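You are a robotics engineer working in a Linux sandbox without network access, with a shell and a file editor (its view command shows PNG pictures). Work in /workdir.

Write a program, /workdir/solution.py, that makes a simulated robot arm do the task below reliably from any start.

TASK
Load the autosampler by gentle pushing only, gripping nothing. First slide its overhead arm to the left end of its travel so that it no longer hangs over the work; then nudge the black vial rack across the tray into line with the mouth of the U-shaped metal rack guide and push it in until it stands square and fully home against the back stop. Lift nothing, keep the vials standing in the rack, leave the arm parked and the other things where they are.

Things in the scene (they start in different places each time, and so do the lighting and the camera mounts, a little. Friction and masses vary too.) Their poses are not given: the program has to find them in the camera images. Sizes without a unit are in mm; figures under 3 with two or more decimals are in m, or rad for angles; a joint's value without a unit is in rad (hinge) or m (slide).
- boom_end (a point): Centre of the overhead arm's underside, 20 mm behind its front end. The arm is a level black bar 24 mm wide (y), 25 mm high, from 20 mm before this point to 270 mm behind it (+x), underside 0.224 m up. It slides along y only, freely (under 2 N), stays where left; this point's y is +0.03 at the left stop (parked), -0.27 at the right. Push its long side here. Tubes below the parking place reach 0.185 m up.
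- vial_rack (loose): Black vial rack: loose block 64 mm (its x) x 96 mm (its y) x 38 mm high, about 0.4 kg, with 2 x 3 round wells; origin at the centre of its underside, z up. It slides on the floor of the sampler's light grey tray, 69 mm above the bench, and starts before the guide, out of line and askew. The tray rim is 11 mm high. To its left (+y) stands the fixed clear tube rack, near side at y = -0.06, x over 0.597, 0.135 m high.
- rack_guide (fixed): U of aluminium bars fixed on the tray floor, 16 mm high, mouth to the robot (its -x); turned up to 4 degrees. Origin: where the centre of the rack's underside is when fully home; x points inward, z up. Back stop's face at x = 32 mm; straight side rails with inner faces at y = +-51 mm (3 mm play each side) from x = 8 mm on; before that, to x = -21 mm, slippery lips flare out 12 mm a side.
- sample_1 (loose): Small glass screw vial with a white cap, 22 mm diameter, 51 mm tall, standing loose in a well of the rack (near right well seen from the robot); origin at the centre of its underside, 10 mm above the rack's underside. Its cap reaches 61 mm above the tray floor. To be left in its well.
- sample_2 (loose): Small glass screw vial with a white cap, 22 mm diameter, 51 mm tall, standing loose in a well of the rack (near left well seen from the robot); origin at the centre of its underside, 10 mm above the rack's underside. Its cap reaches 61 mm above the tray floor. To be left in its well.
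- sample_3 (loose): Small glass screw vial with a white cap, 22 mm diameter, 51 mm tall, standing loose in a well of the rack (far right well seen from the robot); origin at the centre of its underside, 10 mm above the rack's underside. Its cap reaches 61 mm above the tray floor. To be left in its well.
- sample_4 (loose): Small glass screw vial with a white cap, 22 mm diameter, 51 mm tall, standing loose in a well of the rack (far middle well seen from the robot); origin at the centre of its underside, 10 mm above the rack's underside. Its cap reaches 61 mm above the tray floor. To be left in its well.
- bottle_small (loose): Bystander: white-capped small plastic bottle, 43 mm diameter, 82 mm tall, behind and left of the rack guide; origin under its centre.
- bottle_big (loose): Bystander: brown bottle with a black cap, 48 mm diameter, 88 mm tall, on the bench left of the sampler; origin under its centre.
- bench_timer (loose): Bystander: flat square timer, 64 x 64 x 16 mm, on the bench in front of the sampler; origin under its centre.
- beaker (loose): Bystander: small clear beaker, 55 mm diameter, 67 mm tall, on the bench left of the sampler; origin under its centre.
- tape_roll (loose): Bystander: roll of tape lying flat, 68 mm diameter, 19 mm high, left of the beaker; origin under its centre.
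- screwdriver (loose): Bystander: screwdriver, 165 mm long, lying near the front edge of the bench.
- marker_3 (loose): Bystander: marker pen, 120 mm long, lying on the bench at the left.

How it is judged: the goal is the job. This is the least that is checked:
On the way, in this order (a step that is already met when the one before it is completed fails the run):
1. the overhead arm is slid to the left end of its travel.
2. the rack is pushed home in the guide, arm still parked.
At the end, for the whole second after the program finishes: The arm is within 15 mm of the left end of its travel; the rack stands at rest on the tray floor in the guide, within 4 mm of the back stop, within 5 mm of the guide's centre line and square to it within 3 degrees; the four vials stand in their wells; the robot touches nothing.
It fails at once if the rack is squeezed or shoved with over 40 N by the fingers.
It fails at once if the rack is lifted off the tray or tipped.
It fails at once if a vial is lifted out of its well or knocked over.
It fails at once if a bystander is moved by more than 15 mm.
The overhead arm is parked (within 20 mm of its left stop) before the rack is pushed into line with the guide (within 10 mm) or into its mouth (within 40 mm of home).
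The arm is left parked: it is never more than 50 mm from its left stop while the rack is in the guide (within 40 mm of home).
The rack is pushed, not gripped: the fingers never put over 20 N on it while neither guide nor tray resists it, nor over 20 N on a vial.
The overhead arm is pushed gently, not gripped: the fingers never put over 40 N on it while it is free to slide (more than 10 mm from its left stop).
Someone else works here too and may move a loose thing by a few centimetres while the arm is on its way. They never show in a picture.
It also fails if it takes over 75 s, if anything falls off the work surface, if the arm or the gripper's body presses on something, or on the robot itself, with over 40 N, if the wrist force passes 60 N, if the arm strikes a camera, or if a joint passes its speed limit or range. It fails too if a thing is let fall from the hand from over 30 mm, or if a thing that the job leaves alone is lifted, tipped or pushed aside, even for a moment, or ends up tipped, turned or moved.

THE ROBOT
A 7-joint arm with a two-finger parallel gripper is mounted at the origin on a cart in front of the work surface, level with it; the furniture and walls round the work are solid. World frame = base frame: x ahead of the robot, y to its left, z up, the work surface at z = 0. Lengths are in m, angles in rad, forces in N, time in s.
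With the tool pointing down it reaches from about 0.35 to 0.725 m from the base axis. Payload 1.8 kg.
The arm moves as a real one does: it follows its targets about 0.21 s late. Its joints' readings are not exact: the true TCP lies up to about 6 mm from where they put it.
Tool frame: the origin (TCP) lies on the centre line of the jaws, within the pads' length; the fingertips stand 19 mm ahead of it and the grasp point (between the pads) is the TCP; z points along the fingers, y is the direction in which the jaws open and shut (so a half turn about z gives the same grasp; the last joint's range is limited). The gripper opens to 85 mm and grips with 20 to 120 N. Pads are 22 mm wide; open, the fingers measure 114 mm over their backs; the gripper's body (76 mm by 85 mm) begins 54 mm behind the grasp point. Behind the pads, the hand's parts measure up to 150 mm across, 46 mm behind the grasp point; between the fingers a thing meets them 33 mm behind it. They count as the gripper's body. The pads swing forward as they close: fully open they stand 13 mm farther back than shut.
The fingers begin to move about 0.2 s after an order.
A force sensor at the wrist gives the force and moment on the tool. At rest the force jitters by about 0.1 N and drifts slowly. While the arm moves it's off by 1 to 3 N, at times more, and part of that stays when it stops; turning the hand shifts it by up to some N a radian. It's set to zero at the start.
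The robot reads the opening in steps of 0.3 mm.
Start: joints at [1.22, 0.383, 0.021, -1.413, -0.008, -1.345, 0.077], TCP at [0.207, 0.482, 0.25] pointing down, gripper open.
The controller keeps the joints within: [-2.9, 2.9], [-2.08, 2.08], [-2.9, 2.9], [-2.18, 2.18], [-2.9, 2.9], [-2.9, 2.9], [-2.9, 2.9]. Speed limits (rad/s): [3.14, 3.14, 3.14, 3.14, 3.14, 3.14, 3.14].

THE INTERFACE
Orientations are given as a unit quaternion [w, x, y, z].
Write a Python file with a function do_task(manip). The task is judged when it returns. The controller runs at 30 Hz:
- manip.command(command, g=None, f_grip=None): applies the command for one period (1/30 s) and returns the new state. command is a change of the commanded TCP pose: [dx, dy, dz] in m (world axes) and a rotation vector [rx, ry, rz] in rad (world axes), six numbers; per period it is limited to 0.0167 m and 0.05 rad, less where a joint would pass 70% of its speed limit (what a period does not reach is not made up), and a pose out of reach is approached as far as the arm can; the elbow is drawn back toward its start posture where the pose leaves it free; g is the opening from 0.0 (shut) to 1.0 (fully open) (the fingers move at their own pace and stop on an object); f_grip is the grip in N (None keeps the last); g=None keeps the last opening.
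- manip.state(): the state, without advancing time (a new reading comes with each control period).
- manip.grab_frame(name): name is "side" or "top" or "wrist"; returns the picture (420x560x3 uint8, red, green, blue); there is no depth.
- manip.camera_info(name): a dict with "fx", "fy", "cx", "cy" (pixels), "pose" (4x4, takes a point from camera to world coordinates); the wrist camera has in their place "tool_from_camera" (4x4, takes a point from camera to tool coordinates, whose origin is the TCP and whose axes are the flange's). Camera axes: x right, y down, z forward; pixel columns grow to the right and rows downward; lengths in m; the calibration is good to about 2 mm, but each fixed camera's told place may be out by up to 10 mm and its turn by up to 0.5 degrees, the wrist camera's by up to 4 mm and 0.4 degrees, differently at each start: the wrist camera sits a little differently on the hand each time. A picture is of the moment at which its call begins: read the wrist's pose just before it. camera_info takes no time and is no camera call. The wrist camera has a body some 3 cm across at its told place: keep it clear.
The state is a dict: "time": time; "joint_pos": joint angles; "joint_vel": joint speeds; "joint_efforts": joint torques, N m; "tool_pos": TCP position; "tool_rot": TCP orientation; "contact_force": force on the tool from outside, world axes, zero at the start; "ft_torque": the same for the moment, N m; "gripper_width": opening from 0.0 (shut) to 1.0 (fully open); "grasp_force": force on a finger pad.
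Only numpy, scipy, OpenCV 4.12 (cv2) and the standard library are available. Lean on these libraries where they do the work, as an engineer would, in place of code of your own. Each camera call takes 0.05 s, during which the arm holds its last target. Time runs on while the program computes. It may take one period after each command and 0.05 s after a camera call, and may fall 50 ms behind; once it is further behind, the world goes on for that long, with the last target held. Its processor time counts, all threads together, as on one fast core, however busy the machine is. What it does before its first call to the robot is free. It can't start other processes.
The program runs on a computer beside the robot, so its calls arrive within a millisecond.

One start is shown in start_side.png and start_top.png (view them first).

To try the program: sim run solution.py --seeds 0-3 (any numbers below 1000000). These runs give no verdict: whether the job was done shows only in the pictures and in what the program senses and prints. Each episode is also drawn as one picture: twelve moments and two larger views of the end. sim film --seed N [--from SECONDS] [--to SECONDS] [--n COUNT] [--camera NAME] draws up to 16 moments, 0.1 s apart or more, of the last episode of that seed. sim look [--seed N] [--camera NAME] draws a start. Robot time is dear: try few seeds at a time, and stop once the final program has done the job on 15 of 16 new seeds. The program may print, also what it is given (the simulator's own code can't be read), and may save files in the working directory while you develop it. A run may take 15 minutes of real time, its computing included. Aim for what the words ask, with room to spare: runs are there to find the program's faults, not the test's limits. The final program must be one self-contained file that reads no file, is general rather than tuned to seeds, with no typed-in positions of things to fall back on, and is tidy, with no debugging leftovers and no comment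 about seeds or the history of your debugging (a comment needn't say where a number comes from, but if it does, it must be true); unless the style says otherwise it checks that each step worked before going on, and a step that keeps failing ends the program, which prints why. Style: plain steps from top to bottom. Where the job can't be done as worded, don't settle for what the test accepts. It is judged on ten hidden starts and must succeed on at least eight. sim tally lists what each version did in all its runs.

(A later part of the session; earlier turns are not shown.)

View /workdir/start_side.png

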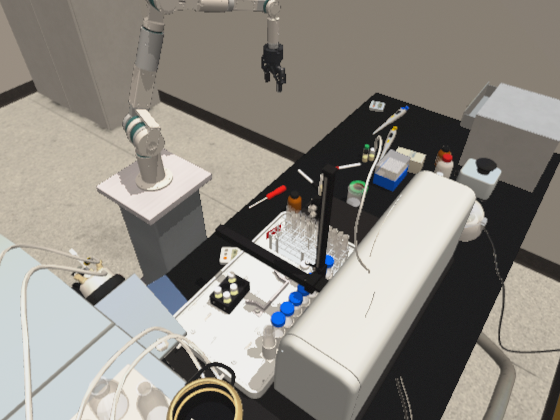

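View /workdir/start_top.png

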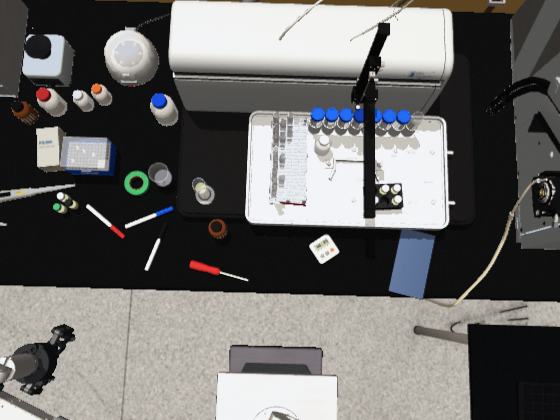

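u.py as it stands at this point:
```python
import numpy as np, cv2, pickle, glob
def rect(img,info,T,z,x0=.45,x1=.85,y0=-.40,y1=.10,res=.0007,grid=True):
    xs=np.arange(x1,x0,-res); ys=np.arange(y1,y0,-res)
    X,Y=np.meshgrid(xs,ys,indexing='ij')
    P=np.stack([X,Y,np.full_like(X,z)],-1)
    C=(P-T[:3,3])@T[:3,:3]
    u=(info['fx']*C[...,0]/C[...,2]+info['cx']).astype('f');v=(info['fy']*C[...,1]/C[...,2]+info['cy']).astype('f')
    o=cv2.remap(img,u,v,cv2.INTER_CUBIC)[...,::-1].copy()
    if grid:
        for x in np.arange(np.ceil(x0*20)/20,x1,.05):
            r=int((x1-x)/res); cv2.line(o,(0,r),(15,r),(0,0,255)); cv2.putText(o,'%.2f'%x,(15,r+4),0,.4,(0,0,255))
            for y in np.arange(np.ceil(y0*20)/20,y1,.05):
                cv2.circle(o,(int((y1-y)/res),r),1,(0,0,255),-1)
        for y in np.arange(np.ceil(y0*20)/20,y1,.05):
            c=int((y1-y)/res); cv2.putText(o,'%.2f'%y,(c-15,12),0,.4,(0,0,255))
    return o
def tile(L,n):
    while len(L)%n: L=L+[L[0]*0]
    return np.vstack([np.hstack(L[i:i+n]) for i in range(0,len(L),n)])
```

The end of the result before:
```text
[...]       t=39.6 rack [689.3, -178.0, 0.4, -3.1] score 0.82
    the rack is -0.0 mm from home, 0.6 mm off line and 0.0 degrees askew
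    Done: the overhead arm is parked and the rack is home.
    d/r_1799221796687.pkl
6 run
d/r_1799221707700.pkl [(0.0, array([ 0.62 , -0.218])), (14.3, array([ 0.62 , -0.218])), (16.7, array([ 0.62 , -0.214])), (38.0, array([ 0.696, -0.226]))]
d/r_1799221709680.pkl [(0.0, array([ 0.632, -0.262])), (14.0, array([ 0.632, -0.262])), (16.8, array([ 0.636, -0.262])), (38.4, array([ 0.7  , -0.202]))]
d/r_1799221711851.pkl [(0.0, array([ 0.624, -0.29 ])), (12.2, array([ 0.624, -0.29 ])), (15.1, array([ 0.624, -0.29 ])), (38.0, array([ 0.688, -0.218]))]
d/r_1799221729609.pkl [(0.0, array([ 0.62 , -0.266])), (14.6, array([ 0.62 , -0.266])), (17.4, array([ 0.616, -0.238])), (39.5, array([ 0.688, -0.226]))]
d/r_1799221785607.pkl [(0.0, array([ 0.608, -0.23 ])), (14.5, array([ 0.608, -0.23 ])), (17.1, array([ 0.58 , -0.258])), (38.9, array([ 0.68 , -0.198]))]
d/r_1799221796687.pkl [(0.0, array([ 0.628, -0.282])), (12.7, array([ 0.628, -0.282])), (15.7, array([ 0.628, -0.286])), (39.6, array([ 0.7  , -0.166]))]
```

```bash
cd /workdir; cat > df.py <<'E'
from u import *
import sys
L=[]
for f in sorted(glob.glob('d/r_*.pkl'))[-int(sys.argv[1]):]:
    V,_=pickle.load(open(f,'rb')); T=[v['img'] for v in V if v['cam']=='top']
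    a,b=[cv2.cvtColor(t,cv2.COLOR_RGB2GRAY) for t in (T[0],T[-1])]
    L.append(np.dstack([b,b,a])[60:310,40:480])
cv2.imwrite('a.png',tile(L,4))
E
python3 df.py 13; cat solution.py
```

View /workdir/a.png

```text
"""Load the autosampler by pushing: park its overhead arm (the boom), nudge the vial rack
into line with the guide, then push it home. Lengths are in m, angles in rad, forces in N."""
from collections import namedtuple

import cv2
import numpy as np
from scipy.optimize import minimize
from scipy.spatial.transform import Rotation

DT = 1 / 30
UP = np.array([0.0, 0.0, 1.0])

# The sampler, from the task description.
BOOM_UNDERSIDE, BOOM_HEIGHT, BOOM_HALF_WIDTH = 0.224, 0.025, 0.012
BOOM_LEFT_STOP, BOOM_RIGHT_STOP = 0.03, -0.27
TRAY_FLOOR = 0.069
RACK_HALF_X, RACK_HALF_Y, RACK_HEIGHT = 0.032, 0.048, 0.038
VIAL_TOP = TRAY_FLOOR + 0.061
GUIDE_HEIGHT = 0.016
GUIDE_INNER_EDGE = [(-0.021, -0.063), (0.008, -0.051), (0.032, -0.051),
                    (0.032, 0.051), (0.008, 0.051), (-0.021, 0.063)]

# How the job is done.
PUSH_HEIGHT = TRAY_FLOOR + 0.021    # fingertips: above the tray rim, below the rack's top
HOVER_HEIGHT = VIAL_TOP + 0.028
SURVEY_HEIGHT = VIAL_TOP + 0.080
STANDOFF = 0.012                    # gap to the rack while the fingers come down
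CLEAR_OF_LIPS = -0.066              # rack centre along the guide's x while it crosses the tray
IN_LINE = 0.007                     # sideways error that the push home can steer out
STOP_FORCE = 6.0                    # more than this means something fixed is in the way
TIME_LIMIT = 75.0

# A way to hold the hand. Tilt puts the fingertips ahead of the knuckles, clear of the vials;
# lean brings the wrist toward the robot, for reach.
Stance = namedtuple("Stance", "tilt lean opening")
BOOM_STANCE = Stance(np.radians(15), 0.0, 0.0)
FRONT_STANCE = Stance(np.radians(15), 0.0, 0.6)
SIDE_STANCE = Stance(np.radians(7), np.radians(14), 0.33)

Pose = namedtuple("Pose", "xy yaw")     # of a thing on the tray


class StepFailed(Exception):
    pass


def turn(xy, angle):
    c, s = np.cos(angle), np.sin(angle)
    return np.asarray(xy) @ np.array([[c, s], [-s, c]])


def to_world(frame, xy):
    return frame.xy + turn(xy, frame.yaw)


def to_frame(frame, xy):
    return turn(xy - frame.xy, -frame.yaw)


# ---------------------------------------------------------------- moving

def hand_rotation(stance, yaw=0.0, facing=0.0):
    """Hand pointing down, its camera side turned by `facing` from a frame at `yaw`."""
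    return Rotation.from_euler("ZYZ", [yaw, -stance.lean, facing]) * \
        Rotation.from_euler("YX", [-stance.tilt, np.pi])


def tcp_for_tips(xy, z, rotation, stance):
    """The TCP that puts the middle of the fingertips' leading edges at (xy, z)."""
    ahead = 0.019 - 0.013 * stance.opening ** 2.5
    return np.r_[xy, z] - rotation.apply([0.011, 0.0, ahead])


class Arm:
    """The arm is springy and sticks a little, so moves are trimmed from its measured pose."""

    def __init__(self, manip):
        self.manip = manip
        self.target, self.target_rotation = self.pose()

    def pose(self):
        state = self.manip.state()
        return np.array(state["tool_pos"]), Rotation.from_quat(np.roll(state["tool_rot"], -1))

    def force(self):
        return np.array(self.manip.state()["contact_force"])

    def time_left(self):
        return TIME_LIMIT - self.manip.state()["time"]

    def error(self):
        position, rotation = self.pose()
        return np.r_[self.target - position, (self.target_rotation * rotation.inv()).as_rotvec()]

    def move(self, position, rotation=None, speed=0.25, opening=None, guarded=False):
        """Go in a straight line. A guarded move stops and returns False if it meets something."""
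        rotation = self.target_rotation if rotation is None else rotation
        way = np.r_[position - self.target, (rotation * self.target_rotation.inv()).as_rotvec()]
        duration = 0.3 + max(np.linalg.norm(way[:3]) / speed, np.linalg.norm(way[3:]) / 0.9)
        progress = (1 - np.cos(np.linspace(0, np.pi, round(duration / DT) + 1))) / 2
        unloaded = self.force()
        self.target_rotation = rotation
        for share in np.r_[np.diff(progress), np.zeros(11)]:
            self.manip.command(way * share, opening)
            self.target = self.target + way[:3] * share
            if guarded and np.linalg.norm(self.force() - unloaded) > STOP_FORCE:
                return False
        return True

    def settle(self):
        for _ in range(25):
            error = self.error()
            if np.linalg.norm(error[:3]) < 0.0015 and np.linalg.norm(error[3:]) < 0.01:
                break
            self.manip.command(2.0 * DT * error)
        if np.linalg.norm(self.error()[:3]) > 0.008:
            raise StepFailed(f"the hand cannot reach {np.round(self.target, 3)}")

    def push(self, end, speed, end_speed, beyond=0.0):
        """Push along the line to `end`, slowing to `end_speed`, and feel on for `beyond`.

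        Returns True if something fixed stopped the hand."""
        direction = (end - self.target) / np.linalg.norm(end - self.target)
        unloaded = self.force()
        while True:
            error = self.error()
            lag = error[:3] @ direction
            remaining = (end - self.pose()[0]) @ direction
            if (unloaded - self.force()) @ direction > STOP_FORCE or lag > 0.03 + 0.3 * speed:
                return True
            if remaining + beyond < 0.25 * end_speed:
                return False
            advance = direction * DT * np.clip(1.2 * remaining, end_speed, speed)
            error[:3] -= lag * direction
            self.manip.command(np.r_[advance, 0, 0, 0] + 1.5 * DT * error)
            self.target = self.target + advance


# ---------------------------------------------------------------- seeing

class View:
    """One picture, which can be read at points given in the world."""

    def __init__(self, arm, camera):
        self.info = arm.manip.camera_info(camera)
        if camera == "wrist":
            position, rotation = arm.pose()
            mount = np.array(self.info["tool_from_camera"])
            self.axes = rotation.as_matrix() @ mount[:3, :3]
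            self.eye = position + rotation.apply(mount[:3, 3])
        else:
            pose = np.array(self.info["pose"])
            self.axes, self.eye = pose[:3, :3], pose[:3, 3]
        picture = arm.manip.grab_frame(camera).astype(np.float32)
        self.grey = cv2.GaussianBlur(cv2.cvtColor(picture, cv2.COLOR_RGB2GRAY), (0, 0), 0.6)
        # Relative to the brightest pixel nearby, edges show as well in shadow as in the light.
        self.levelled = self.grey / (cv2.dilate(self.grey, np.ones((21, 21), np.uint8)) + 40)

    def read(self, image, x, y, z):
        """The image's values at a 2-D array of world points; NaN outside the picture."""
        dx, dy, dz = x - self.eye[0], y - self.eye[1], z - self.eye[2]
        right, down, depth = (a[0] * dx + a[1] * dy + a[2] * dz for a in self.axes.T)
        u = self.info["fx"] * right / depth + self.info["cx"]
        v = self.info["fy"] * down / depth + self.info["cy"]
        return cv2.remap(image, u.astype(np.float32), v.astype(np.float32),
                         cv2.INTER_LINEAR, borderValue=np.nan)


def find_boom(view):
    """(x of the front end, y) of the boom: a long dark bar with light tray on both sides."""
    xs = np.arange(0.40, 0.80, 0.002)
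    ys = np.arange(BOOM_RIGHT_STOP - 0.03, BOOM_LEFT_STOP + 0.03, 0.001)
    x, y = np.meshgrid(xs, ys, indexing="ij")
    z = BOOM_UNDERSIDE + BOOM_HEIGHT / 2
    bar = np.max([view.read(view.grey, x, y + d, z) for d in (-0.009, 0.0, 0.009)], axis=0)
    beside = np.min([view.read(view.grey, x, y + d, z) for d in (-0.019, 0.019)], axis=0)
    contrast = np.nan_to_num((beside - bar) / (beside + bar + 20)).clip(0)
    column = contrast.sum(axis=0).argmax()
    rows = np.flatnonzero(contrast[:, column] > 0.3)
    if len(rows) < 30:
        raise StepFailed("the overhead arm is not to be seen")
    dark, light = np.median(bar[rows, column]), np.median(beside[rows, column])
    middle = rows[len(rows) // 2]
    before_end = np.flatnonzero(bar[:middle, column] > dark + 0.25 * (light - dark))
    if len(before_end) == 0:
        raise StepFailed("the overhead arm's front end is not to be seen")
    return xs[before_end[-1]], ys[column]


class Outline:
    """The edges of a thing on the tray, dark on the inner side and light on the outer.

    Corners run anticlockwise. An edge lies at `z_facing` where its outer side faces the
    camera and at `z_top` elsewhere."""

    def __init__(self, name, corners, z_top, z_facing, max_yaw, step, full_contrast):
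        self.name, self.z_top, self.z_facing = name, z_top, z_facing
        self.max_yaw, self.step, self.full_contrast = max_yaw, step, full_contrast
        points, normals = [], []
        for a, b in zip(np.array(corners[:-1]), np.array(corners[1:])):
            length = np.linalg.norm(b - a)
            for along in np.arange(0.003, length - 0.002, 0.002):
                points.append(a + (b - a) * along / length)
                normals.append(turn((b - a) / length, -np.pi / 2))
        self.points, self.normals = np.array(points), np.array(normals)

    def match(self, view, centres, yaw, rise, gap, stride=1):
        """For each centre, how well the picture shows the outline there: 1 is perfect."""
        px, py = turn(self.points[::stride], yaw).T
        nx, ny = turn(self.normals[::stride], yaw).T
        x, y = centres[:, :1] + px, centres[:, 1:] + py
        facing = (view.eye[0] - x) * nx + (view.eye[1] - y) * ny > 0
        z = np.where(facing, self.z_facing, self.z_top) + rise
        outer = view.read(view.levelled, x + gap * nx, y + gap * ny, z)
        inner = view.read(view.levelled, x - gap * nx, y - gap * ny, z)
        return np.tanh(np.nan_to_num(outer - inner) / self.full_contrast).mean(axis=1)

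    def best_on_grid(self, view, near, span, step, yaws, rises):
        axes = [np.arange(c - s, c + s, step) for c, s in zip(near, span)]
        centres = np.stack(np.meshgrid(*axes), axis=-1).reshape(-1, 2)
        trials = [(yaw, rise) for yaw in yaws for rise in rises]
        scores = np.array([self.match(view, centres, *trial, step, stride=4) for trial in trials])
        i, j = np.unravel_index(scores.argmax(), scores.shape)
        return np.r_[centres[j], trials[i]]

    def search(self, view, near, span):
        """A rough pose within `span` (x, y) of `near`."""
        yaws = np.arange(-self.max_yaw, self.max_yaw + 1e-6, self.step / 0.06)
        fit = self.best_on_grid(view, near, span, self.step, yaws, [0.0])
        return Pose(fit[:2], fit[2])

    def find(self, view, near, span):
        """Search, then refine. The height is fitted too, as the camera's own is a little out."""
        rough = self.search(view, near, span)
        fit = self.best_on_grid(view, rough.xy, (0.008, 0.008), 0.001,
                                rough.yaw + np.linspace(-0.1, 0.1, 11),
                                np.linspace(-0.009, 0.006, 6))
        pixel = (view.eye[2] - self.z_top) / view.info["fx"]
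        simplex = fit + np.vstack([np.zeros(4), np.diag([1, 1, 20, 3]) * pixel])
        result = minimize(lambda p: -self.match(view, p[None, :2], p[2], p[3], pixel)[0],
                          fit, method="Nelder-Mead",
                          options={"initial_simplex": simplex, "xatol": 2e-4, "fatol": 1e-3})
        if -result.fun < 0.4:
            raise StepFailed(f"the {self.name} is not to be seen")
        return Pose(result.x[:2], result.x[2])


RACK = Outline("rack", np.array([(-1, -1), (1, -1), (1, 1), (-1, 1), (-1, -1)])
               * (RACK_HALF_X, RACK_HALF_Y), TRAY_FLOOR + RACK_HEIGHT, TRAY_FLOOR,
               max_yaw=0.4, step=0.004, full_contrast=0.2)
GUIDE = Outline("guide", GUIDE_INNER_EDGE, TRAY_FLOOR + GUIDE_HEIGHT, TRAY_FLOOR + GUIDE_HEIGHT,
                max_yaw=0.075, step=0.0015, full_contrast=0.2)


def look_from_above(arm, xy):
    """A wrist picture of the tray, with the point `xy` near its middle."""
    rotation = hand_rotation(FRONT_STANCE)
    arm.move(tcp_for_tips(xy - (0.035, 0.0), SURVEY_HEIGHT, rotation, FRONT_STANCE), rotation,
             opening=FRONT_STANCE.opening)
    return View(arm, "wrist")


def look_into_guide(arm, guide):
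    """A wrist picture from before the guide's mouth, where all its inner faces show."""
    return look_from_above(arm, to_world(guide, (CLEAR_OF_LIPS, 0.0)))


# ---------------------------------------------------------------- the steps

def park_boom(arm):
    """Slide the boom to its left stop with the side of the shut fingers."""
    rotation = hand_rotation(BOOM_STANCE)
    front, y = find_boom(View(arm, "top"))

    def beside_boom(boom_y, z=BOOM_UNDERSIDE + 0.004):
        tips = (front + 0.04, boom_y - BOOM_HALF_WIDTH - 0.011)
        return tcp_for_tips(tips, z, rotation, BOOM_STANCE)

    above = BOOM_UNDERSIDE + BOOM_HEIGHT + 0.05
    arm.move(arm.target + 0.07 * UP, opening=BOOM_STANCE.opening)
    for _ in range(2):
        arm.move(beside_boom(y - 0.04, above), rotation)
        if arm.move(beside_boom(y - 0.04), speed=0.10, guarded=True):
            arm.settle()
            stopped = arm.push(beside_boom(BOOM_LEFT_STOP), 0.07, 0.015, beyond=0.015)
            short = (beside_boom(BOOM_LEFT_STOP) - arm.pose()[0])[1]
            arm.move(beside_boom(BOOM_LEFT_STOP - short - 0.07))
            if stopped and short < 0.010:
                return front
        arm.move(np.r_[arm.target[:2], above + 0.02])
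        y = find_boom(View(arm, "top"))[1]
    raise StepFailed("the overhead arm does not reach its left stop")


def check_boom_parked(arm):
    if find_boom(View(arm, "top"))[1] < BOOM_LEFT_STOP - 0.025:
        raise StepFailed("the overhead arm is not parked")


def lower_beside_rack(arm, rack, face, guide, stance):
    """Bring the fingertips down before the middle of a face (a point in the rack's frame).

    Returns the TCP at which they touch it, or None if the rack is no longer where it was."""
    inward = -np.array(face) / np.linalg.norm(face)
    rotation = hand_rotation(stance, guide.yaw, np.arctan2(inward[1], inward[0]))
    back = np.r_[turn(-STANDOFF * inward, guide.yaw), 0.0]
    hover = tcp_for_tips(to_world(rack, face), HOVER_HEIGHT, rotation, stance) + back
    arm.move(hover, rotation, opening=stance.opening)
    seen = RACK.find(View(arm, "wrist"), rack.xy, (0.05, 0.05))
    if np.linalg.norm(seen.xy - rack.xy) > 0.014 or abs(seen.yaw - rack.yaw) > 0.05:
        return None
    touch = tcp_for_tips(to_world(seen, face), PUSH_HEIGHT, rotation, stance)
    if not arm.move(touch + back, speed=0.07, guarded=True):
        arm.move(hover)
        return None
    arm.settle()
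    return touch


def leave_rack(arm, push_direction):
    """Back away from the rack, then rise above the vials."""
    position = arm.pose()[0]
    arm.move(position - STANDOFF * np.r_[push_direction, 0.0], speed=0.05)
    arm.move(arm.target + (HOVER_HEIGHT - PUSH_HEIGHT) * UP)


def nudge_into_line(arm, rack, guide):
    """Push the rack sideways onto the guide's centre line; two fingertips keep it square."""
    side = np.sign(to_frame(guide, rack.xy)[1])
    face = (0.0, side * RACK_HALF_Y)
    x, y = to_frame(guide, to_world(rack, face))
    across = side * RACK_HALF_Y - y
    away_from_lips = np.clip(CLEAR_OF_LIPS - x, -0.15 * abs(across), 0.0)
    touch = lower_beside_rack(arm, rack, face, guide, SIDE_STANCE)
    if touch is not None:
        arm.push(touch + np.r_[turn((away_from_lips, across), guide.yaw), 0.0], 0.035, 0.008)
        leave_rack(arm, turn((0.0, -side), guide.yaw))


def push_home(arm, rack, guide):
    """Push the rack onto the centre line at the guide's mouth and on until the back stop holds."""
    face = (-RACK_HALF_X, 0.0)
    x, y = to_frame(guide, to_world(rack, face))
    touch = lower_beside_rack(arm, rack, face, guide, FRONT_STANCE)
    if touch is None:
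        return
    home = touch + np.r_[turn((-RACK_HALF_X - x, -y), guide.yaw), 0.0]
    inward = np.r_[turn((1.0, 0.0), guide.yaw), 0.0]
    before_mouth = x < -RACK_HALF_X - 0.04
    blocked = before_mouth and arm.push(home - 0.03 * inward, 0.025, 0.02)
    if not blocked:
        arm.push(home, 0.02, 0.007, beyond=0.012)
    leave_rack(arm, inward[:2])


def load_sampler(arm):
    # 1. Park the overhead arm.
    boom_front = park_boom(arm)

    # 2. Find the rack roughly from above, then the guide beyond it with the wrist camera.
    rack = RACK.search(View(arm, "top"), (boom_front + 0.10, BOOM_RIGHT_STOP), (0.08, 0.16))
    guide = GUIDE.search(look_from_above(arm, rack.xy), rack.xy + (0.07, 0.04), (0.05, 0.11))
    view = look_into_guide(arm, guide)
    guide = GUIDE.find(view, guide.xy, (0.03, 0.03))
    check_boom_parked(arm)

    # 3. Nudge the rack into line, then push it home, looking again after every push.
    for pushes_left in range(6, -1, -1):
        rack = RACK.find(view, guide.xy - (0.05, 0.03), (0.07, 0.13))
        depth, offset = to_frame(guide, rack.xy)
        skew = rack.yaw - guide.yaw
        report = (f"the rack is {-depth * 1000:.1f} mm from home, {offset * 1000:.1f} mm off line "
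                  f"and {np.degrees(skew):.1f} degrees askew")
        print(report)
        if depth > -0.0025 and abs(offset) < 0.0045 and abs(skew) < np.radians(2):
            break
        if pushes_left == 0 or arm.time_left() < 15:
            raise StepFailed(report)
        if abs(offset) > IN_LINE and depth < -0.05:
            nudge_into_line(arm, rack, guide)
        else:
            push_home(arm, rack, guide)
        view = look_into_guide(arm, guide)

    # 4. The hand is clear; the overhead arm must still be parked.
    check_boom_parked(arm)


def do_task(manip):
    try:
        load_sampler(Arm(manip))
        print("Done: the overhead arm is parked and the rack is home.")
    except StepFailed as reason:
        print(f"Stopped: {reason}.")
```

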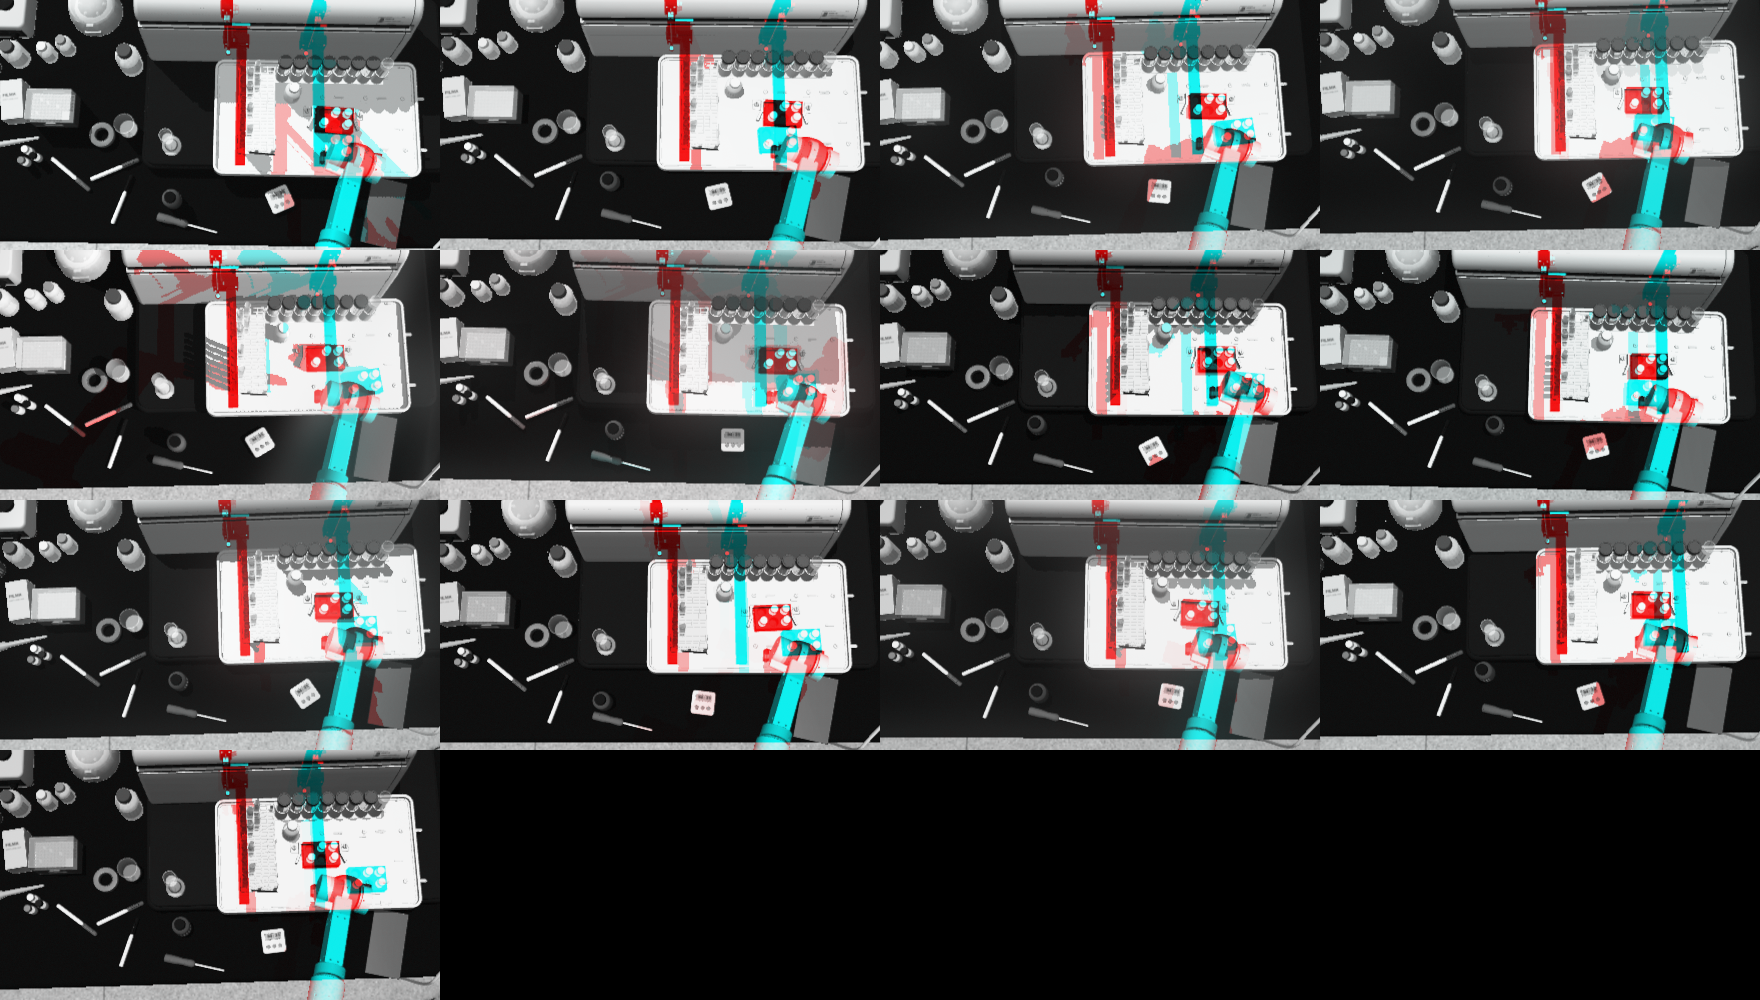

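```bash
cd /workdir; python3 - <<'E'
s=open('solution.py').read()
def rep(a,b):
    global s
    assert s.count(a)==1,a
    s=s.replace(a,b)
rep('''    seen = RACK.find(View(arm, "wrist"), rack.xy, (0.05, 0.05))
''','''    try:
        seen = RACK.find(View(arm, "wrist"), rack.xy, (0.05, 0.05))
    except StepFailed:
        return None
''')
rep("max_yaw, step, full_contrast):","max_yaw, step):")
rep("self.max_yaw, self.step, self.full_contrast = max_yaw, step, full_contrast","self.max_yaw, self.step = max_yaw, step")
rep("/ self.full_contrast","/ EDGE_CONTRAST")
s=s.replace(", full_contrast=0.2","")
rep("TIME_LIMIT = 75.0\n","EDGE_CONTRAST = 0.2                 # a step in levelled brightness that counts as a clear edge\nTIME_LIMIT = 75.0\n")
rep("    camera and at `z_top` elsewhere.\"\"\"","    camera and at `z_top` elsewhere. `step` is the spacing of the rough search.\"\"\"")
rep('''how well the picture shows the outline there: 1 is perfect."""''','''how well the picture shows the outline there: 1 is perfect.

        The outline is raised by `rise` and the picture read `gap` to each side of it."""''')
open('solution.py','w').write(s)
E
cat solution.py wrap.txt > dev2.py; cat >> dev2.py <<'E'
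_n=nudge_into_line; _c=[0]
def nudge_into_line(arm,rack,guide):
    _c[0]+=1
    if _c[0]==1: rack=Pose(rack.xy+(0.005,0.025),rack.yaw); print('  (stale rack pose injected)')
    _n(arm,rack,guide)
E
sim run dev2.py --seeds 15; sim run solution.py --seeds 200-207
```

```text
seed 15: ran (47.38 s, 0.95 s of it while the program computed)
  peaks (forces smoothed over 0.04 s; joint_speed as a share of its limit): {'wrist_N': 11.01, 'joint_speed': 0.42}
  printed:
      t=13.0 push True at [564.2   7.5 244.5] end [564.5   7.  243.5] F [-2.8 -6.2 -1.6] [1.  0.8 2.1] q4 -1.56
      t=17.2 guide [687.4, -184.2, -3.2, -1.4] score 0.94
      t=17.4 rack [617.8, -295.0, -2.1, -2.8] score 0.80
    the rack is 63.3 mm from home, -114.5 mm off line and 1.2 degrees askew
      (stale rack pose injected)
      t=19.9 rack [615.9, -299.2, -2.2, -2.6] score 0.91
      t=22.4 rack [617.7, -295.3, -2.2, -3.1] score 0.80
    the rack is 63.4 mm from home, -114.8 mm off line and 1.0 degrees askew
      t=24.9 rack [616.0, -299.4, -2.2, -2.9] score 0.92
      t=30.9 push False at [ 612.3 -247.2  106.2] end [ 612.4 -245.4  106.2] F [-1.1 -2.  -1.5] [0.5 1.  1.6] q4 -1.36
      t=35.3 rack [622.2, -181.2, -3.4, -2.5] score 0.93
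    the rack is 65.3 mm from home, -0.7 mm off line and -0.2 degrees askew
      t=36.3 rack [622.7, -181.3, -3.1, -2.4] score 0.94
      t=39.9 push False at [ 606.6 -178.7  102.2] end [ 611.5 -180.2  102. ] F [-2.3 -1.2 -0.9] [0.4 0.7 1.2] q4 -1.53
      t=42.9 push True at [ 644.6 -182.4  101.9] end [ 641.4 -181.9  102. ] F [-6.  -0.3 -2.2] [0.9 1.9 2.9] q4 -1.40
      t=46.0 rack [688.0, -184.3, -2.9, -2.0] score 0.80
    the rack is -0.6 mm from home, -0.1 mm off line and 0.3 degrees askew
    Done: the overhead arm is parked and the rack is home.
    d/r_1799221979768.pkl
seed 15 drawn, picture: /workdir/pics/film_19_15.png
1 run
seed 200: ran (39.2 s, 0.27 s of it while the program computed)
  peaks (forces smoothed over 0.04 s; joint_speed as a share of its limit): {'wrist_N': 11.15, 'joint_speed': 0.4}
  printed:
    the rack is 67.9 mm from home, -56.1 mm off line and 0.4 degrees askew
    the rack is 68.0 mm from home, 0.2 mm off line and -0.0 degrees askew
    the rack is -0.6 mm from home, 1.3 mm off line and 0.1 degrees askew
    Done: the overhead arm is parked and the rack is home.
seed 201: ran (38.26 s, 0.23 s of it while the program computed)
  peaks (forces smoothed over 0.04 s; joint_speed as a share of its limit): {'wrist_N': 11.54, 'joint_speed': 0.39}
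  printed:
    the rack is 71.7 mm from home, -47.3 mm off line and 0.0 degrees askew
    the rack is 70.8 mm from home, -1.5 mm off line and -0.4 degrees askew
    the rack is -0.8 mm from home, -0.4 mm off line and 0.5 degrees askew
    Done: the overhead arm is parked and the rack is home.
seed 202: ran (38.48 s, 0.38 s of it while the program computed)
  peaks (forces smoothed over 0.04 s; joint_speed as a share of its limit): {'wrist_N': 10.64, 'joint_speed': 0.39}
  printed:
    the rack is 70.8 mm from home, -49.1 mm off line and 3.9 degrees askew
    the rack is 68.3 mm from home, -4.3 mm off line and 0.2 degrees askew
    the rack is -0.4 mm from home, -1.4 mm off line and 0.2 degrees askew
    Done: the overhead arm is parked and the rack is home.
seed 203: ran (26.96 s, 0.33 s of it while the program computed)
  peaks (forces smoothed over 0.04 s; joint_speed as a share of its limit): {'wrist_N': 11.79, 'joint_speed': 0.24}
  printed:
    the rack is 72.3 mm from home, 3.1 mm off line and 0.9 degrees askew
    the rack is -0.7 mm from home, 1.4 mm off line and -0.3 degrees askew
    Done: the overhead arm is parked and the rack is home.
seed 204: ran (41.04 s, 0.24 s of it while the program computed)
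  peaks (forces smoothed over 0.04 s; joint_speed as a share of its limit): {'wrist_N': 12.15, 'joint_speed': 0.41}
  printed:
    the rack is 68.7 mm from home, -106.6 mm off line and -1.3 degrees askew
    the rack is 69.6 mm from home, -1.7 mm off line and 0.9 degrees askew
    the rack is -0.9 mm from home, 0.3 mm off line and 0.2 degrees askew
    Done: the overhead arm is parked and the rack is home.
seed 205: ran (40.3 s, 0.23 s of it while the program computed)
  peaks (forces smoothed over 0.04 s; joint_speed as a share of its limit): {'wrist_N': 10.02, 'joint_speed': 0.4}
  printed:
    the rack is 68.7 mm from home, -73.7 mm off line and -3.8 degrees askew
    the rack is 69.6 mm from home, 2.3 mm off line and -0.3 degrees askew
    the rack is -1.7 mm from home, 0.5 mm off line and 0.3 degrees askew
    Done: the overhead arm is parked and the rack is home.
seed 206: ran (39.83 s, 0.23 s of it while the program computed)
  peaks (forces smoothed over 0.04 s; joint_speed as a share of its limit): {'wrist_N': 13.4, 'joint_speed': 0.4}
  printed:
    the rack is 67.5 mm from home, -86.3 mm off line and 6.7 degrees askew
    the rack is 66.8 mm from home, 0.5 mm off line and 0.2 degrees askew
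    the rack is -0.4 mm from home, 1.1 mm off line and 0.1 degrees askew
    Done: the overhead arm is parked and the rack is home.
seed 207: ran (38.81 s, 0.34 s of it while the program computed)
  peaks (forces smoothed over 0.04 s; joint_speed as a share of its limit): {'wrist_N': 12.37, 'joint_speed': 0.39}
  printed:
    the rack is 67.0 mm from home, -49.4 mm off line and -3.5 degrees askew
    the rack is 68.5 mm from home, 2.4 mm off line and -0.2 degrees askew
    the rack is -0.3 mm from home, 0.9 mm off line and 0.0 degrees askew
    Done: the overhead arm is parked and the rack is home.
seed 200 drawn, picture: /workdir/pics/film_27_200.png
seed 201 drawn, picture: /workdir/pics/film_27_201.png
seed 202 drawn, picture: /workdir/pics/film_27_202.png
seed 203 drawn, picture: /workdir/pics/film_27_203.png
seed 204 drawn, picture: /workdir/pics/film_27_204.png
seed 205 drawn, picture: /workdir/pics/film_27_205.png
seed 206 drawn, picture: /workdir/pics/film_27_206.png
seed 207 drawn, picture: /workdir/pics/film_27_207.png
8 run
```

```bash
cd /workdir; sim run solution.py --seeds 208-215 | grep -v drawn; python3 - <<'E'
from u import *
L=[]
for s in range(200,216):
    im=cv2.imread(glob.glob('pics/film_*_%d.png'%s)[0])
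    a=np.hstack([im[690:890,170:430],im[760:960,850:1110]]); cv2.putText(a,str(s),(4,195),0,.6,(0,0,255),2); L.append(a)
cv2.imwrite('a.png',tile(L,3))
E
sim tally
```

View /workdir/a.png

```text
seed 208: ran (39.14 s, 0.34 s of it while the program computed)
  peaks (forces smoothed over 0.04 s; joint_speed as a share of its limit): {'wrist_N': 10.73, 'joint_speed': 0.39}
  printed:
    the rack is 69.9 mm from home, -26.6 mm off line and 6.5 degrees askew
    the rack is 65.1 mm from home, 0.3 mm off line and -0.8 degrees askew
    the rack is -0.1 mm from home, 0.0 mm off line and 0.2 degrees askew
    Done: the overhead arm is parked and the rack is home.
seed 209: ran (39.12 s, 0.35 s of it while the program computed)
  peaks (forces smoothed over 0.04 s; joint_speed as a share of its limit): {'wrist_N': 12.66, 'joint_speed': 0.39}
  printed:
    the rack is 69.1 mm from home, -29.8 mm off line and 6.6 degrees askew
    the rack is 66.0 mm from home, -1.3 mm off line and -0.5 degrees askew
    the rack is -0.6 mm from home, 0.5 mm off line and 0.1 degrees askew
    Done: the overhead arm is parked and the rack is home.
seed 210: ran (39.43 s, 0.23 s of it while the program computed)
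  peaks (forces smoothed over 0.04 s; joint_speed as a share of its limit): {'wrist_N': 12.2, 'joint_speed': 0.4}
  printed:
    the rack is 74.7 mm from home, -51.7 mm off line and -1.1 degrees askew
    the rack is 75.7 mm from home, -3.7 mm off line and 0.3 degrees askew
    the rack is -0.9 mm from home, -0.2 mm off line and 0.2 degrees askew
    Done: the overhead arm is parked and the rack is home.
seed 211: ran (37.78 s, 0.28 s of it while the program computed)
  peaks (forces smoothed over 0.04 s; joint_speed as a share of its limit): {'wrist_N': 12.2, 'joint_speed': 0.43}
  printed:
    the rack is 70.2 mm from home, 19.5 mm off line and -0.0 degrees askew
    the rack is 68.6 mm from home, 0.6 mm off line and -0.1 degrees askew
    the rack is -0.3 mm from home, 0.3 mm off line and 0.1 degrees askew
    Done: the overhead arm is parked and the rack is home.
seed 212: ran (40.28 s, 0.38 s of it while the program computed)
  peaks (forces smoothed over 0.04 s; joint_speed as a share of its limit): {'wrist_N': 10.12, 'joint_speed': 0.4}
  printed:
    the rack is 74.1 mm from home, -72.2 mm off line and 0.3 degrees askew
    the rack is 75.3 mm from home, -5.1 mm off line and -0.0 degrees askew
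    the rack is -0.5 mm from home, -1.8 mm off line and 0.3 degrees askew
    Done: the overhead arm is parked and the rack is home.
seed 213: ran (39.6 s, 0.27 s of it while the program computed)
  peaks (forces smoothed over 0.04 s; joint_speed as a share of its limit): {'wrist_N': 12.85, 'joint_speed': 0.4}
  printed:
    the rack is 70.6 mm from home, -24.1 mm off line and -5.4 degrees askew
    the rack is 73.9 mm from home, -2.2 mm off line and -0.5 degrees askew
    the rack is -0.5 mm from home, -0.3 mm off line and -0.1 degrees askew
    Done: the overhead arm is parked and the rack is home.
seed 214: ran (28.54 s, 0.34 s of it while the program computed)
  peaks (forces smoothed over 0.04 s; joint_speed as a share of its limit): {'wrist_N': 10.19, 'joint_speed': 0.32}
  printed:
    the rack is 67.2 mm from home, -1.1 mm off line and -9.9 degrees askew
    the rack is -1.0 mm from home, 0.4 mm off line and 0.1 degrees askew
    Done: the overhead arm is parked and the rack is home.
seed 215: ran (39.37 s, 0.3 s of it while the program computed)
  peaks (forces smoothed over 0.04 s; joint_speed as a share of its limit): {'wrist_N': 11.69, 'joint_speed': 0.39}
  printed:
    the rack is 74.1 mm from home, -61.1 mm off line and -1.0 degrees askew
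    the rack is 75.5 mm from home, -1.2 mm off line and -0.3 degrees askew
    the rack is -0.4 mm from home, 1.4 mm off line and -0.2 degrees askew
    Done: the overhead arm is parked and the rack is home.
8 run
version 1, probe.py: 4 runs, on seeds 0-3; peak wrist force 0 N, highest fall 0 mm, largest shift of a thing to be left alone 0 mm
version 2, probe.py: 1 runs, on seeds 0; peak wrist force 9 N, highest fall 0 mm, largest shift of a thing to be left alone 0 mm
version 3, dev.py: 3 runs, on seeds 0,10-11; peak wrist force 15 N, highest fall 0 mm, largest shift of a thing to be left alone 0 mm
version 4, dev.py: 4 runs, on seeds 13,20,25,31; peak wrist force 12 N, highest fall 0 mm, largest shift of a thing to be left alone 0 mm
version 5, dev.py: 6 runs, on seeds 100-105; peak wrist force 12 N, highest fall 0 mm, largest shift of a thing to be left alone 0 mm
version 6, dev2.py: 1 runs, on seeds 15; peak wrist force 11 N, highest fall 0 mm, largest shift of a thing to be left alone 0 mm
version 7, solution.py as it stands: 16 runs, on seeds 200-215; peak wrist force 13 N, highest fall 0 mm, largest shift of a thing to be left alone 0 mm
```

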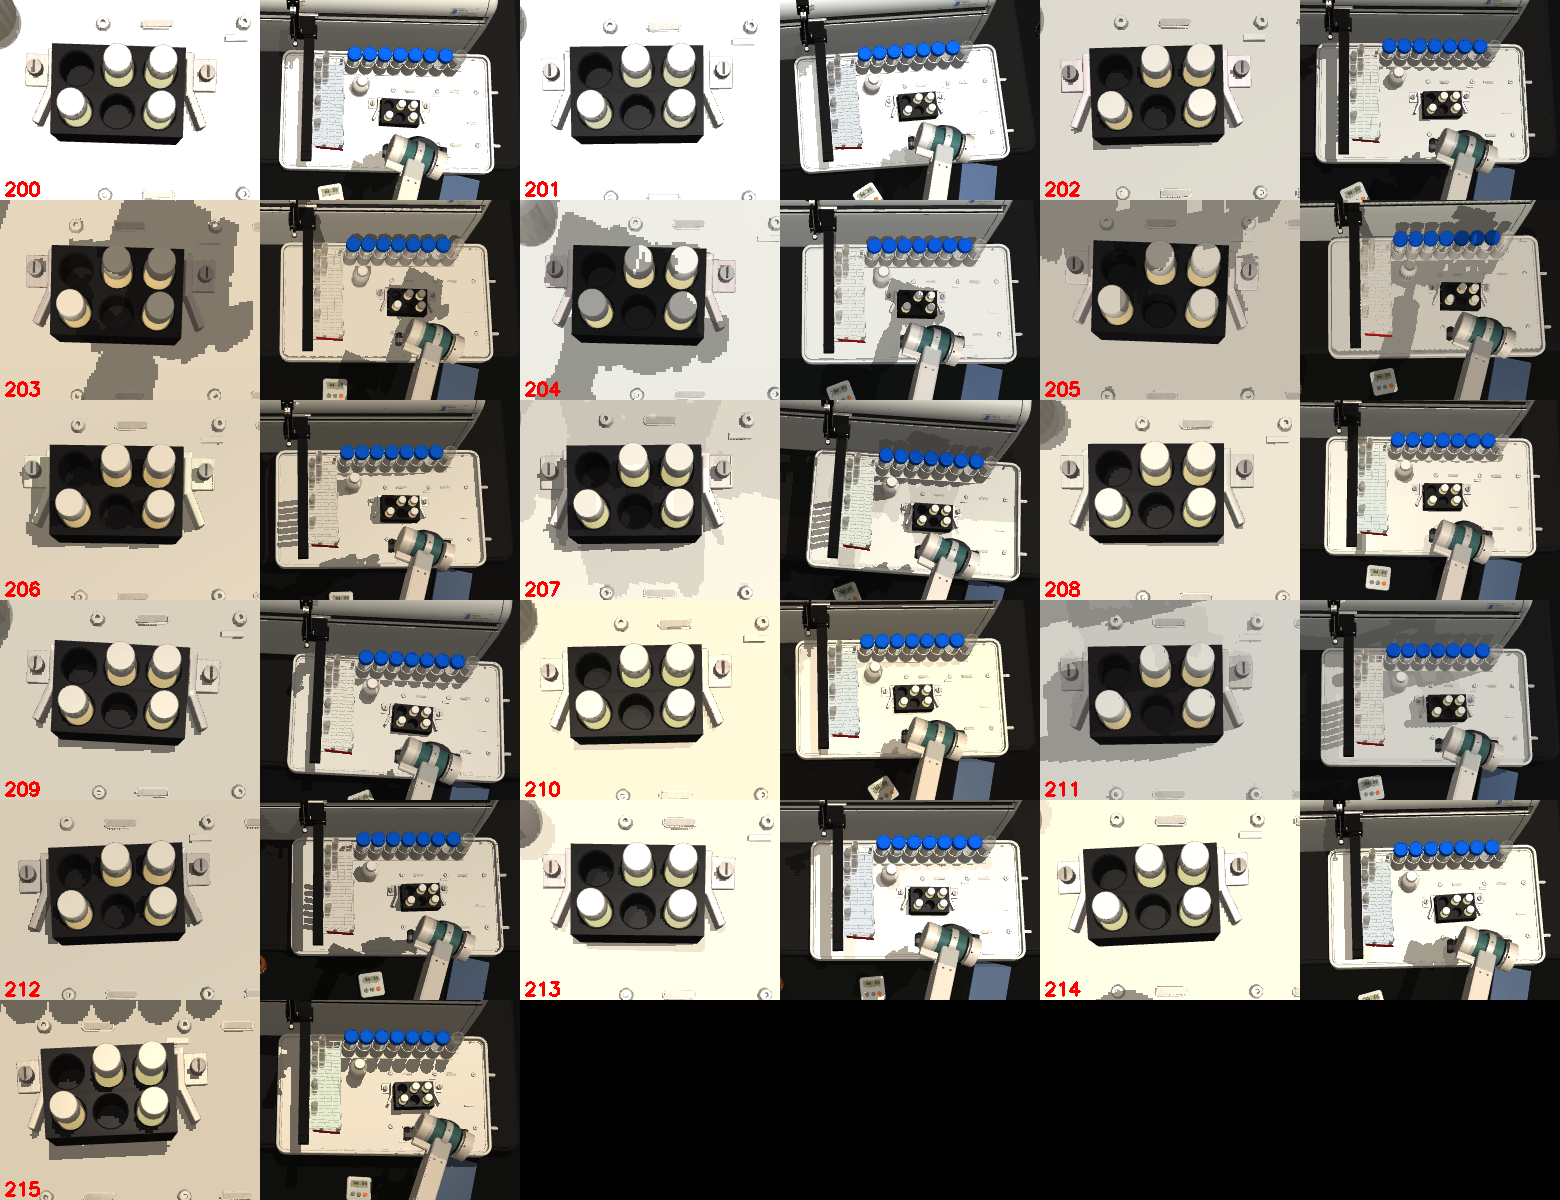

